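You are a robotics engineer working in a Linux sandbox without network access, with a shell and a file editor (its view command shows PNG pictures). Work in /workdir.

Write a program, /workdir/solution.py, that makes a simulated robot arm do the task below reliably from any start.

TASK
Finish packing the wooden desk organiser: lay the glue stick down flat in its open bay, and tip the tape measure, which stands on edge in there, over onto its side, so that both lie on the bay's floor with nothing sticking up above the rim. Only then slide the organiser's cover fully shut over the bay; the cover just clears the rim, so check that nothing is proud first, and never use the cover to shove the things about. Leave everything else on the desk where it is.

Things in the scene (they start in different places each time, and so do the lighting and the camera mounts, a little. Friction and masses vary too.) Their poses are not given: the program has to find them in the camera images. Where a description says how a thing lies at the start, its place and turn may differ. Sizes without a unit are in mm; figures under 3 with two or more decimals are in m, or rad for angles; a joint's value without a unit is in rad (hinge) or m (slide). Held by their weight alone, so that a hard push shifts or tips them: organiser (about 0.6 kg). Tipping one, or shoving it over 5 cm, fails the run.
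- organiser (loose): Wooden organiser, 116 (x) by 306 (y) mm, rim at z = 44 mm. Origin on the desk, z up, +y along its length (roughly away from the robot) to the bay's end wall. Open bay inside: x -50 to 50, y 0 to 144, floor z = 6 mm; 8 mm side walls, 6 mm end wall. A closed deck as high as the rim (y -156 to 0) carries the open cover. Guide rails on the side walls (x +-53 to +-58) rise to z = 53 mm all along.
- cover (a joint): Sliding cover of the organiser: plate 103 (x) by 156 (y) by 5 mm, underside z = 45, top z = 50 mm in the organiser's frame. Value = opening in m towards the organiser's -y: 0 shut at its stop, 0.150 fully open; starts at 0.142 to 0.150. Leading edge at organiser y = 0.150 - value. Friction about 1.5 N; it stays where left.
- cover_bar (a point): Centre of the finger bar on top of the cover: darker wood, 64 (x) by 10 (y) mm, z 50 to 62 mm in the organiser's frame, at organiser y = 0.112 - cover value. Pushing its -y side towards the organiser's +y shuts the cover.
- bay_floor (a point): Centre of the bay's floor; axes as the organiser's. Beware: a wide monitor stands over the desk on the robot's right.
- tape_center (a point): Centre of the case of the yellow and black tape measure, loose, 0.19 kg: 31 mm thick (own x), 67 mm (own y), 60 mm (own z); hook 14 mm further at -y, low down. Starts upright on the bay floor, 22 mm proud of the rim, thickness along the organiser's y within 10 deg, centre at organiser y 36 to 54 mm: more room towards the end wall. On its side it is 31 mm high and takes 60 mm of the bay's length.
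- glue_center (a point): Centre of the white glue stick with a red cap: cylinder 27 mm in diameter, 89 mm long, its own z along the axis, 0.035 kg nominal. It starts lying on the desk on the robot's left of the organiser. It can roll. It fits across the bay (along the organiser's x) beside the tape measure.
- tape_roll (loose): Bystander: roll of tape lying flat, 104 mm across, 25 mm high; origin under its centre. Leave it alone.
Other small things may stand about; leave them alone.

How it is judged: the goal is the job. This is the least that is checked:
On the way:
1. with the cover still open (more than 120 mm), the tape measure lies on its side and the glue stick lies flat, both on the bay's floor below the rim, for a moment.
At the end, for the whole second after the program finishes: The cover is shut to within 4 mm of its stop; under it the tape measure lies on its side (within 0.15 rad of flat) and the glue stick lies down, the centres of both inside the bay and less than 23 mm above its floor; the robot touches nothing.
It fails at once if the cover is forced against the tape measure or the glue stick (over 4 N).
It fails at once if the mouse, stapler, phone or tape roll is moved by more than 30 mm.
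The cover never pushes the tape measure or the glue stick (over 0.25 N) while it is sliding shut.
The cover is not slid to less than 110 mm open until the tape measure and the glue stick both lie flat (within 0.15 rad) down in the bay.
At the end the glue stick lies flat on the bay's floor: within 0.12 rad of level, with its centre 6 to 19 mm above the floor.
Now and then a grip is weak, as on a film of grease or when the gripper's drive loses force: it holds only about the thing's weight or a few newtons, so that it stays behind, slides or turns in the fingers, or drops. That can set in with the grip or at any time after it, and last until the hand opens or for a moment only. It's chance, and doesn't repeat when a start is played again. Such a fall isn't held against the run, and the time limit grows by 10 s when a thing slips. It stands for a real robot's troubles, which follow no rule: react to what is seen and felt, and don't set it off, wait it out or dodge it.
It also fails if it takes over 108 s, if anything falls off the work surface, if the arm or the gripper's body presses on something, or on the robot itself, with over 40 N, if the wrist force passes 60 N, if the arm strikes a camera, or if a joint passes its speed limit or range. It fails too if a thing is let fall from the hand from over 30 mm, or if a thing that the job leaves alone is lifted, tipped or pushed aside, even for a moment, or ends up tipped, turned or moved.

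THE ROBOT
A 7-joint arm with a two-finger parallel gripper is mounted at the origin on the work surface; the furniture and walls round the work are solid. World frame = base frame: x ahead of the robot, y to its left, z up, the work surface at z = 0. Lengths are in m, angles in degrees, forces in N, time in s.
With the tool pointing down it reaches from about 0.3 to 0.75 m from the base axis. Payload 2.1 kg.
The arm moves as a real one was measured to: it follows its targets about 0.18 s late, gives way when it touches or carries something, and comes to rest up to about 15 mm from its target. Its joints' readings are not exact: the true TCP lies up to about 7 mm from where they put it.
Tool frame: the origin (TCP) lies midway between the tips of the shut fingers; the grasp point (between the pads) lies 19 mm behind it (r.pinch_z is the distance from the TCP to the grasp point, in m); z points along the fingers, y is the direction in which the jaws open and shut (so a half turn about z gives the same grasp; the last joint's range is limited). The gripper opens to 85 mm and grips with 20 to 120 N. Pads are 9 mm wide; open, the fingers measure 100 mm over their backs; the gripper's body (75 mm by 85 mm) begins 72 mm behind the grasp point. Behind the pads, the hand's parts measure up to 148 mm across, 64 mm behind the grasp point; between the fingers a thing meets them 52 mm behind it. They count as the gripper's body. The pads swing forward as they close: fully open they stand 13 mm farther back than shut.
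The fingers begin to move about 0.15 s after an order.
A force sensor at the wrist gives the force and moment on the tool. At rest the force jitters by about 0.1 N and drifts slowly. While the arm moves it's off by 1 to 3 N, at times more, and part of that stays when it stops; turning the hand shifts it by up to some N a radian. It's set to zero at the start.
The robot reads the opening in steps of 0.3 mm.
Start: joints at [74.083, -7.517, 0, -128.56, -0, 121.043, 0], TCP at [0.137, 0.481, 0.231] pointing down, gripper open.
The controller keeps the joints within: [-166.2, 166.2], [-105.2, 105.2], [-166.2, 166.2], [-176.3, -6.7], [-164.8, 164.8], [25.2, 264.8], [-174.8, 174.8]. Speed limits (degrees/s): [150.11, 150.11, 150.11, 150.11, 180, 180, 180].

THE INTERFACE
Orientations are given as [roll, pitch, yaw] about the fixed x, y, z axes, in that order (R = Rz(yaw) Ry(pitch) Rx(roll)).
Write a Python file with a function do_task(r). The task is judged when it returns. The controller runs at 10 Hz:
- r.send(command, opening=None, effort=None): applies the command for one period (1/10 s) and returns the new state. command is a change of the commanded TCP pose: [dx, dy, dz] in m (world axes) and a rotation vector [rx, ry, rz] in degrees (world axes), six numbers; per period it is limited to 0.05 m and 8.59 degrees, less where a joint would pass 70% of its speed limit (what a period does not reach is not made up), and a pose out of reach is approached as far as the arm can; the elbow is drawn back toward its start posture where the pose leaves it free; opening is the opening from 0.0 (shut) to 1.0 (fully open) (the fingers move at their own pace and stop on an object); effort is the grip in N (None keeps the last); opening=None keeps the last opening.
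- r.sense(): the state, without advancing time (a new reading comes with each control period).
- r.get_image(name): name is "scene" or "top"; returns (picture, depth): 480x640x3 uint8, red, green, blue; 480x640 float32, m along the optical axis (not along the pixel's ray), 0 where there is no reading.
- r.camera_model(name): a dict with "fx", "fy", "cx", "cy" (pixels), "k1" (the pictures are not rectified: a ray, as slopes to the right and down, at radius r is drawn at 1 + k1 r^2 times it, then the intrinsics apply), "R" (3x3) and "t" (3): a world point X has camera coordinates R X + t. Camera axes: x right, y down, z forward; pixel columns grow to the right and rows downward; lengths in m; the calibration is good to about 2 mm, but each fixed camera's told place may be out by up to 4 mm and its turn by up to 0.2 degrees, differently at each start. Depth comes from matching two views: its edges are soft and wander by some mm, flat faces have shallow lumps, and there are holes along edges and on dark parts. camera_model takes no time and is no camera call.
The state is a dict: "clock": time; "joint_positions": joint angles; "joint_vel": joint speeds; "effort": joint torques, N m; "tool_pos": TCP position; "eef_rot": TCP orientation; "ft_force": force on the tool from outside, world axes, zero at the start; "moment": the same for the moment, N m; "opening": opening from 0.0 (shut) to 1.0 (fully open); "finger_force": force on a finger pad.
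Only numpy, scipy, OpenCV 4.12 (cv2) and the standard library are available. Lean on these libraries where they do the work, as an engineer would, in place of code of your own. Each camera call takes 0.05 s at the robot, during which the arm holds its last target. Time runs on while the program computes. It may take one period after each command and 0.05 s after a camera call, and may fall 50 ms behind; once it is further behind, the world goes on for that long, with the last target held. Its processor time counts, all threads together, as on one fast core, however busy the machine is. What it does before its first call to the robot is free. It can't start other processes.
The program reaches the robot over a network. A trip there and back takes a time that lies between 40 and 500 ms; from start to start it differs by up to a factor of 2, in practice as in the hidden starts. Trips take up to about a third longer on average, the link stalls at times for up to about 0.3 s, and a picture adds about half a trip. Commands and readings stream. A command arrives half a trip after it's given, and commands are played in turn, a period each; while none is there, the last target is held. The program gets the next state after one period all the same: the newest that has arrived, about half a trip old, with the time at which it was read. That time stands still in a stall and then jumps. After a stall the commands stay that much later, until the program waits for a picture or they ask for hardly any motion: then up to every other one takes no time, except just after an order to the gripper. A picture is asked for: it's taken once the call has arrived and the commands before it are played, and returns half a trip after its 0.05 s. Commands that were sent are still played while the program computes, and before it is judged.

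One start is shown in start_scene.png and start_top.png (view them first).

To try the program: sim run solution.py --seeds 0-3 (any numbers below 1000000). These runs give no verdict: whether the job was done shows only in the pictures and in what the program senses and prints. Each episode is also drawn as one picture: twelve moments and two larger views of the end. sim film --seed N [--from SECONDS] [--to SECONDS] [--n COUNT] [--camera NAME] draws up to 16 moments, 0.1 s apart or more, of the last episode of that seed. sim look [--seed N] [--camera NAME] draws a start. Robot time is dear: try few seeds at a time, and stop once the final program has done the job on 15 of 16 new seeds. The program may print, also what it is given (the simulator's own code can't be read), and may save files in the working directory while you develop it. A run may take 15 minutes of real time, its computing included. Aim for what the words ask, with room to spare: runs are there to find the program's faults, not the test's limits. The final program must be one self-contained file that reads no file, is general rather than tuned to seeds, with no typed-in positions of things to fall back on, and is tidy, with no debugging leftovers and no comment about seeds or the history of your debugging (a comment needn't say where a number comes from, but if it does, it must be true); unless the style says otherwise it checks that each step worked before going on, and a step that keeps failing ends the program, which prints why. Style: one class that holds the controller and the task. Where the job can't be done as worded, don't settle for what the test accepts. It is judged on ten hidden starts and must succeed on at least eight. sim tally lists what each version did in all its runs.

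View /workdir/start_scene.png

View /workdir/start_top.png

```bash
cd /workdir; ls -la; sim --help; sim run --help; sim look --help; sim film --help; nproc; python3 -c "import matplotlib; print('mpl')"
```

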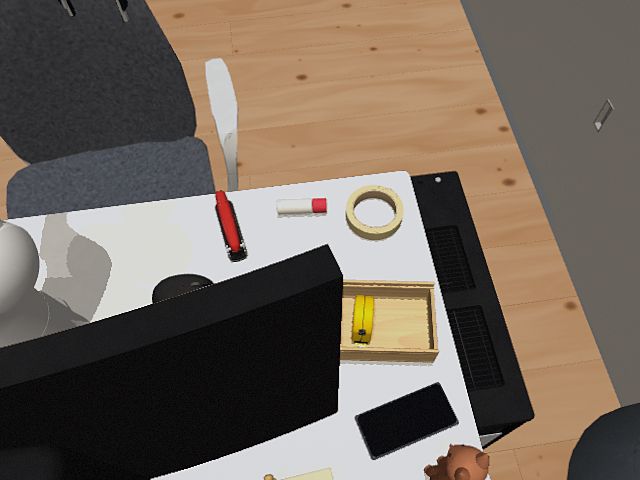

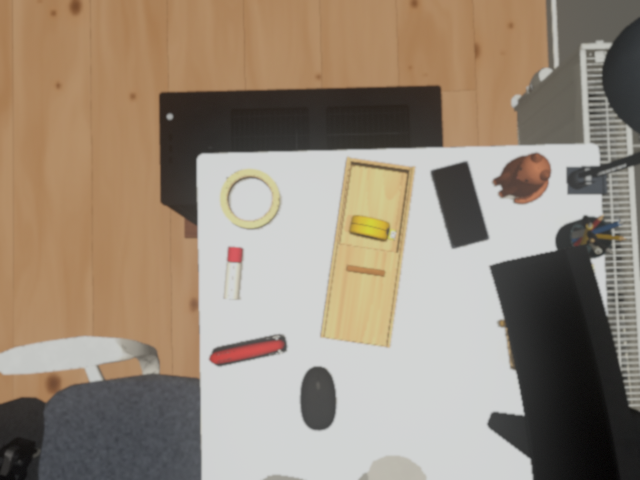

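```text
total 696
drwxr-xr-x  3 agent agent   4096 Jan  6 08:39 .
drwxr-xr-x 23 root  root    4096 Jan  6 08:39 ..
drwxr-xr-x  2 agent agent   4096 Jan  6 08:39 pics
-rw-r--r--  1 agent agent 433600 Jan  1  1970 start_scene.png
-rw-r--r--  1 agent agent 265103 Jan  1  1970 start_top.png
usage: sim [-h] {run,look,film,tally} ...

positional arguments:
  {run,look,film,tally}

options:
  -h, --help            show this help message and exit
usage: sim run [-h] [--seeds SEEDS] [--film] program

positional arguments:
  program

options:
  -h, --help     show this help message and exit
  --seeds SEEDS
  --film
usage: sim look [-h] [--seed SEED] [--camera CAMERA]

options:
  -h, --help       show this help message and exit
  --seed SEED
  --camera CAMERA
usage: sim film [-h] [--seed SEED] [--from START] [--to STOP] [--n N]
                [--camera CAMERA]

options:
  -h, --help       show this help message and exit
  --seed SEED
  --from START
  --to STOP
  --n N
  --camera CAMERA
4
Traceback (most recent call last):
  File "<string>", line 1, in <module>
    import matplotlib; print('mpl')
    ^^^^^^^^^^^^^^^^^
ModuleNotFoundError: No module named 'matplotlib'
```

```bash
cd /workdir; mkdir -p data; cat > grab.py <<'E'
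import numpy as np, pickle, os, time
def do_task(r):
    d={}
    s=r.sense(); print(s, r.pinch_z, [a for a in dir(r) if not a.startswith('_')])
    for n in ("top","scene"):
        d[n]=r.get_image(n); d[n+'_m']=r.camera_model(n); print(r.sense()['clock'])
    d['top2']=r.get_image('top')
    d['s']=s
    print(d['top_m'],d['scene_m'])
    pickle.dump(d,open('data/g%d.pkl'%int(time.time()*1000),'wb'))
E
sim run grab.py --seeds 0-7; ls data pics; sim tally
```

```text
seed 0: ran (2.14 s, 0.1 s of it while the program computed)
  peaks (forces smoothed over 0.04 s; joint_speed as a share of its limit): {'wrist_N': 0.04, 'joint_speed': 0.0}
  printed:
    {'clock': 0.0, 'joint_positions': array([ 7.40832463e+01, -7.55999090e+00, -2.72748231e-03, -1.28512286e+02,
            1.07353766e-06,  1.21034792e+02,  3.73520798e-04]), 'joint_vel': array([-0.09591547, -0.0444612 , -0.06034555,  0.02360837,  0.06424401,
            0.15684416,  0.00862662]), 'effort': array([-8.93027419e-03, -2.61500820e+01, -1.04114830e-01,  2.29603039e+01,
            6.83915373e-01,  2.35514707e+00,  1.26518430e-01]), 'tool_pos': array([0.13724837, 0.48119619, 0.23205944]), 'eef_rot': array([-1.79999640e+02, -8.24971272e-02,  7.40801679e+01]), 'ft_force': array([0., 0., 0.]), 'moment': array([-0.00210752, -0.00136322, -0.00317005]), 'finger_force': 0.0, 'opening': 1.0016393442622948} 0.0187 ['IKError', 'camera_model', 'get_image', 'pinch_z', 'send', 'sense']
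    0.2667
    0.525
    {'fx': 811.9934758811297, 'fy': 811.9934758811297, 'cx': 311.7295566707642, 'cy': 244.44740090331285, 'k1': 0.03502071647221074, 'R': array([[ 0.00410024, -0.99998998,  0.00179835],
           [-0.99676131, -0.00423142, -0.08030561],
           [ 0.08031241, -0.00146325, -0.99676867]]), 't': array([0.09684   , 0.48143715, 1.34001842])} {'fx': 548.4873063904311, 'fy': 548.4873063904311, 'cx': 323.92177087513954, 'cy': 243.62770399034022, 'k1': -0.021090399399094673, 'R': array([[ 0.99299786, -0.11714108, -0.0152716 ],
           [-0.11079414, -0.8786464 , -0.4644407 ],
           [ 0.04098675,  0.46288062, -0.88547254]]), 't': array([-0.43720461,  0.14082143,  0.85682471])}
seed 1: ran (1.97 s)
  peaks (forces smoothed over 0.04 s; joint_speed as a share of its limit): {'wrist_N': 0.04, 'joint_speed': 0.0}
  printed:
    {'clock': 0.0, 'joint_positions': array([ 7.40834841e+01, -7.55977294e+00, -3.05916130e-03, -1.28512523e+02,
            6.82583830e-05,  1.21035421e+02, -9.65731156e-05]), 'joint_vel': array([-0.08239622, -0.01012714,  0.11603934,  0.1035876 ,  0.07584903,
            0.08666869,  0.0351133 ]), 'effort': array([-6.79628624e-03, -2.61342031e+01, -9.64812656e-02,  2.29792059e+01,
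            6.98060093e-01,  2.36124567e+00,  1.26269810e-01]), 'tool_pos': array([0.13724913, 0.48119715, 0.2320566 ]), 'eef_rot': array([-1.79999539e+02, -8.26715097e-02,  7.40805124e+01]), 'ft_force': array([0., 0., 0.]), 'moment': array([ 0.00312823, -0.00715726,  0.00211755]), 'finger_force': 0.0, 'opening': 1.0016393442622948} 0.0187 ['IKError', 'camera_model', 'get_image', 'pinch_z', 'send', 'sense']
    0.175
    0.375
    {'fx': 811.9934758811297, 'fy': 811.9934758811297, 'cx': 311.7295566707642, 'cy': 244.44740090331285, 'k1': 0.03502071647221074, 'R': array([[-0.01936634, -0.99978938,  0.00679292],
           [-0.99826685,  0.01895832, -0.0557124 ],
           [ 0.05557188, -0.00786009, -0.99842375]]), 't': array([0.08730273, 0.44816477, 1.34903168])} {'fx': 548.4873063904311, 'fy': 548.4873063904311, 'cx': 323.92177087513954, 'cy': 243.62770399034022, 'k1': -0.021090399399094673, 'R': array([[ 9.88939344e-01, -1.48320030e-01, -3.78096723e-04],
           [-1.31147128e-01, -8.73240859e-01, -4.69308890e-01],
           [ 6.92777390e-02,  4.64167612e-01, -8.83033988e-01]]), 't': array([-0.47029555,  0.17469472,  0.83824377])}
seed 2: ran (2.36 s)
  peaks (forces smoothed over 0.04 s; joint_speed as a share of its limit): {'wrist_N': 0.04, 'joint_speed': 0.0}
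  printed:
    {'clock': 0.0, 'joint_positions': array([ 7.40838043e+01, -7.55976479e+00, -2.90619686e-03, -1.28512308e+02,
           -1.90498005e-04,  1.21035612e+02,  6.19282182e-05]), 'joint_vel': array([ 0.05416672,  0.02675966,  0.07162484, -0.04379126,  0.06443626,
            0.03949596,  0.00653526]), 'effort': array([-9.21673558e-03, -2.61487782e+01, -1.20213533e-01,  2.29601307e+01,
            6.88265566e-01,  2.35622474e+00,  1.09342893e-01]), 'tool_pos': array([0.13724682, 0.48120048, 0.23205855]), 'eef_rot': array([-1.79999781e+02, -8.30687337e-02,  7.40809590e+01]), 'ft_force': array([0., 0., 0.]), 'moment': array([ 0.00078783,  0.00411019, -0.00223856]), 'finger_force': 0.0, 'opening': 1.0016393442622948} 0.0187 ['IKError', 'camera_model', 'get_image', 'pinch_z', 'send', 'sense']
    0.2667
    0.6083
    {'fx': 811.9934758811297, 'fy': 811.9934758811297, 'cx': 311.7295566707642, 'cy': 244.44740090331285, 'k1': 0.03502071647221074, 'R': array([[-0.02907194, -0.99956668, -0.00461306],
           [-0.99664249,  0.02933966, -0.07643904],
           [ 0.07654126,  0.00237534, -0.99706359]]), 't': array([0.09966213, 0.46185035, 1.36616351])} {'fx': 548.4873063904311, 'fy': 548.4873063904311, 'cx': 323.92177087513954, 'cy': 243.62770399034022, 'k1': -0.021090399399094673, 'R': array([[ 0.992996  , -0.1180852 ,  0.00385212],
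           [-0.1032241 , -0.88296576, -0.45794786],
           [ 0.05747815,  0.45434276, -0.88897071]]), 't': array([-0.44941252,  0.13371518,  0.86058007])}
seed 3: ran (2.33 s, 0.07 s of it while the program computed)
  peaks (forces smoothed over 0.04 s; joint_speed as a share of its limit): {'wrist_N': 0.04, 'joint_speed': 0.0}
  printed:
    {'clock': 0.0, 'joint_positions': array([ 7.40835736e+01, -7.55980759e+00, -3.14374285e-03, -1.28512335e+02,
            3.88356108e-04,  1.21035296e+02,  1.36923669e-04]), 'joint_vel': array([ 0.00590861,  0.04500595, -0.00202391, -0.02226577,  0.01964561,
           -0.03975892, -0.00552105]), 'effort': array([ 6.90448383e-03, -2.61419973e+01, -1.11923336e-01,  2.29456292e+01,
            6.87852744e-01,  2.36544125e+00,  1.29583803e-01]), 'tool_pos': array([0.13724816, 0.48119826, 0.23205822]), 'eef_rot': array([-1.79999253e+02, -8.27683711e-02,  7.40801194e+01]), 'ft_force': array([0., 0., 0.]), 'moment': array([-0.00208198, -0.00289432, -0.00442592]), 'finger_force': 0.0, 'opening': 1.0016393442622948} 0.0187 ['IKError', 'camera_model', 'get_image', 'pinch_z', 'send', 'sense']
    0.3083
    0.5833
    {'fx': 811.9934758811297, 'fy': 811.9934758811297, 'cx': 311.7295566707642, 'cy': 244.44740090331285, 'k1': 0.03502071647221074, 'R': array([[-0.01258076, -0.9999109 , -0.0044627 ],
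           [-0.99791024,  0.01283823, -0.06332724],
           [ 0.0633789 ,  0.00365667, -0.99798284]]), 't': array([0.09318963, 0.46050509, 1.36643178])} {'fx': 548.4873063904311, 'fy': 548.4873063904311, 'cx': 323.92177087513954, 'cy': 243.62770399034022, 'k1': -0.021090399399094673, 'R': array([[ 0.99681517, -0.07865485,  0.01315037],
           [-0.06299293, -0.87773947, -0.47497927],
           [ 0.04890202,  0.47263816, -0.87989872]]), 't': array([-0.45387043,  0.14537133,  0.86043827])}
seed 4: ran (2.08 s, 0.07 s of it while the program computed)
  peaks (forces smoothed over 0.04 s; joint_speed as a share of its limit): {'wrist_N': 0.04, 'joint_speed': 0.0}
  printed:
    {'clock': 0.0, 'joint_positions': array([ 7.40835402e+01, -7.55976292e+00, -2.97335679e-03, -1.28512144e+02,
            1.17870202e-04,  1.21035280e+02, -3.79186974e-04]), 'joint_vel': array([-0.03019469, -0.0472273 , -0.02622264,  0.04541227,  0.05510336,
           -0.00202625, -0.00576076]), 'effort': array([-3.51831764e-03, -2.61616290e+01, -1.17726000e-01,  2.29630427e+01,
            6.80629236e-01,  2.37712899e+00,  1.05496232e-01]), 'tool_pos': array([0.13724835, 0.4811995 , 0.23205934]), 'eef_rot': array([-1.79999508e+02, -8.28982037e-02,  7.40809105e+01]), 'ft_force': array([0., 0., 0.]), 'moment': array([ 0.00822078, -0.00590451,  0.00882818]), 'finger_force': 0.0, 'opening': 1.0016393442622948} 0.0187 ['IKError', 'camera_model', 'get_image', 'pinch_z', 'send', 'sense']
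    0.2667
    0.5
    {'fx': 811.9934758811297, 'fy': 811.9934758811297, 'cx': 311.7295566707642, 'cy': 244.44740090331285, 'k1': 0.03502071647221074, 'R': array([[-0.03158341, -0.99948175,  0.00622294],
           [-0.99610439,  0.03096261, -0.08256727],
           [ 0.0823318 , -0.00880646, -0.99656606]]), 't': array([0.09119719, 0.48471904, 1.33387847])} {'fx': 548.4873063904311, 'fy': 548.4873063904311, 'cx': 323.92177087513954, 'cy': 243.62770399034022, 'k1': -0.021090399399094673, 'R': array([[ 0.99217248, -0.1248684 ,  0.00128886],
           [-0.11167434, -0.89186001, -0.43830875],
           [ 0.0558804 ,  0.43473394, -0.89882355]]), 't': array([-0.46183611,  0.14604028,  0.86475837])}
seed 5: ran (2.17 s, 0.07 s of it while the program computed)
  peaks (forces smoothed over 0.04 s; joint_speed as a share of its limit): {'wrist_N': 0.04, 'joint_speed': 0.0}
  printed:
    {'clock': 0.0, 'joint_positions': array([ 7.40835915e+01, -7.56001511e+00, -3.03519845e-03, -1.28512698e+02,
            1.63050329e-04,  1.21034981e+02, -4.51221227e-04]), 'joint_vel': array([-0.04881041, -0.08812385,  0.04433426,  0.02216717,  0.06039681,
           -0.10010888, -0.05936259]), 'effort': array([ 3.10473052e-03, -2.61654857e+01, -1.03172739e-01,  2.29383203e+01,
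            6.77763852e-01,  2.35228125e+00,  1.32998368e-01]), 'tool_pos': array([0.13724683, 0.48119451, 0.23205663]), 'eef_rot': array([-1.79999461e+02, -8.22981533e-02,  7.40809493e+01]), 'ft_force': array([0., 0., 0.]), 'moment': array([-0.00069475,  0.00185963,  0.002981  ]), 'finger_force': 0.0, 'opening': 1.0016393442622948} 0.0187 ['IKError', 'camera_model', 'get_image', 'pinch_z', 'send', 'sense']
    0.1167
    0.5333
    {'fx': 811.9934758811297, 'fy': 811.9934758811297, 'cx': 311.7295566707642, 'cy': 244.44740090331285, 'k1': 0.03502071647221074, 'R': array([[-0.0185026 , -0.99982644,  0.00217769],
           [-0.99595696,  0.01823941, -0.0879605 ],
           [ 0.08790551, -0.00379638, -0.99612158]]), 't': array([0.09184528, 0.46963847, 1.36234713])} {'fx': 548.4873063904311, 'fy': 548.4873063904311, 'cx': 323.92177087513954, 'cy': 243.62770399034022, 'k1': -0.021090399399094673, 'R': array([[ 0.98308267, -0.18302915, -0.0069848 ],
           [-0.1643737 , -0.86477294, -0.47449873],
           [ 0.08080684,  0.4676196 , -0.88022847]]), 't': array([-0.4622229 ,  0.20055474,  0.82658739])}
seed 6: ran (2.06 s, 0.08 s of it while the program computed)
  peaks (forces smoothed over 0.04 s; joint_speed as a share of its limit): {'wrist_N': 0.04, 'joint_speed': 0.0}
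  printed:
    {'clock': 0.0, 'joint_positions': array([ 7.40832249e+01, -7.56005417e+00, -3.04378884e-03, -1.28512437e+02,
           -2.69537183e-04,  1.21035571e+02, -3.97213680e-05]), 'joint_vel': array([ 0.00263014, -0.05446476, -0.01328156,  0.05225063,  0.03846238,
           -0.0076746 ,  0.00299448]), 'effort': array([ 9.94775781e-03, -2.61350260e+01, -1.03437172e-01,  2.29631524e+01,
            6.70747372e-01,  2.36436405e+00,  1.15183473e-01]), 'tool_pos': array([0.1372529 , 0.48119806, 0.23205998]), 'eef_rot': array([-1.79999831e+02, -8.31879979e-02,  7.40803857e+01]), 'ft_force': array([0., 0., 0.]), 'moment': array([0.00361668, 0.00131615, 0.00167744]), 'finger_force': 0.0, 'opening': 1.0016393442622948} 0.0187 ['IKError', 'camera_model', 'get_image', 'pinch_z', 'send', 'sense']
    0.2583
    0.475
    {'fx': 811.9934758811297, 'fy': 811.9934758811297, 'cx': 311.7295566707642, 'cy': 244.44740090331285, 'k1': 0.03502071647221074, 'R': array([[ 0.023082  , -0.99972601, -0.00388923],
           [-0.99699217, -0.02273063, -0.07409403],
           [ 0.07398533,  0.00558777, -0.99724368]]), 't': array([0.06635794, 0.46239792, 1.3668891 ])} {'fx': 548.4873063904311, 'fy': 548.4873063904311, 'cx': 323.92177087513954, 'cy': 243.62770399034022, 'k1': -0.021090399399094673, 'R': array([[ 0.99082432, -0.13489432, -0.00840791],
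           [-0.12401877, -0.88268727, -0.45330181],
           [ 0.05372628,  0.45018519, -0.89131744]]), 't': array([-0.4610166 ,  0.17276576,  0.86233677])}
seed 7: ran (2.22 s)
  peaks (forces smoothed over 0.04 s; joint_speed as a share of its limit): {'wrist_N': 0.04, 'joint_speed': 0.0}
  printed:
    {'clock': 0.0, 'joint_positions': array([ 7.40833121e+01, -7.55975481e+00, -3.09446380e-03, -1.28512789e+02,
            1.19787451e-04,  1.21035058e+02, -5.22227819e-05]), 'joint_vel': array([ 0.0007205 ,  0.00194268,  0.09208931, -0.02937588,  0.05371377,
            0.05266188, -0.04038148]), 'effort': array([ 2.36516472e-02, -2.61597887e+01, -1.29846228e-01,  2.29778466e+01,
            6.79461730e-01,  2.33807563e+00,  1.27685496e-01]), 'tool_pos': array([0.13724961, 0.48119296, 0.23205375]), 'eef_rot': array([-1.79999490e+02, -8.20235382e-02,  7.40802344e+01]), 'ft_force': array([0., 0., 0.]), 'moment': array([-0.00441479,  0.00295652,  0.00800939]), 'finger_force': 0.0, 'opening': 1.0016393442622948} 0.0187 ['IKError', 'camera_model', 'get_image', 'pinch_z', 'send', 'sense']
    0.2667
    0.5417
    {'fx': 811.9934758811297, 'fy': 811.9934758811297, 'cx': 311.7295566707642, 'cy': 244.44740090331285, 'k1': 0.03502071647221074, 'R': array([[-0.01666152, -0.9995135 ,  0.02636584],
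           [-0.99804111,  0.01503505, -0.06072801],
           [ 0.06030205, -0.02732602, -0.99780607]]), 't': array([0.06953443, 0.45674739, 1.34452969])} {'fx': 548.4873063904311, 'fy': 548.4873063904311, 'cx': 323.92177087513954, 'cy': 243.62770399034022, 'k1': -0.021090399399094673, 'R': array([[ 0.97915949, -0.2029719 , -0.00700673],
           [-0.18188336, -0.86103162, -0.47491367],
           [ 0.09036111,  0.46629063, -0.8800045 ]]), 't': array([-0.45191782,  0.18560083,  0.83028557])}
8 run
data:
g1799224982822.pkl
g1799224983334.pkl
g1799224983347.pkl
g1799224984507.pkl
g1799225001079.pkl
g1799225001744.pkl
g1799225002138.pkl
g1799225007111.pkl

pics:
version 1, grab.py: 8 runs, on seeds 0-7; peak wrist force 0 N, highest fall 0 mm, largest shift of a thing to be left alone 0 mm
The program as it stands hasn't run.
```

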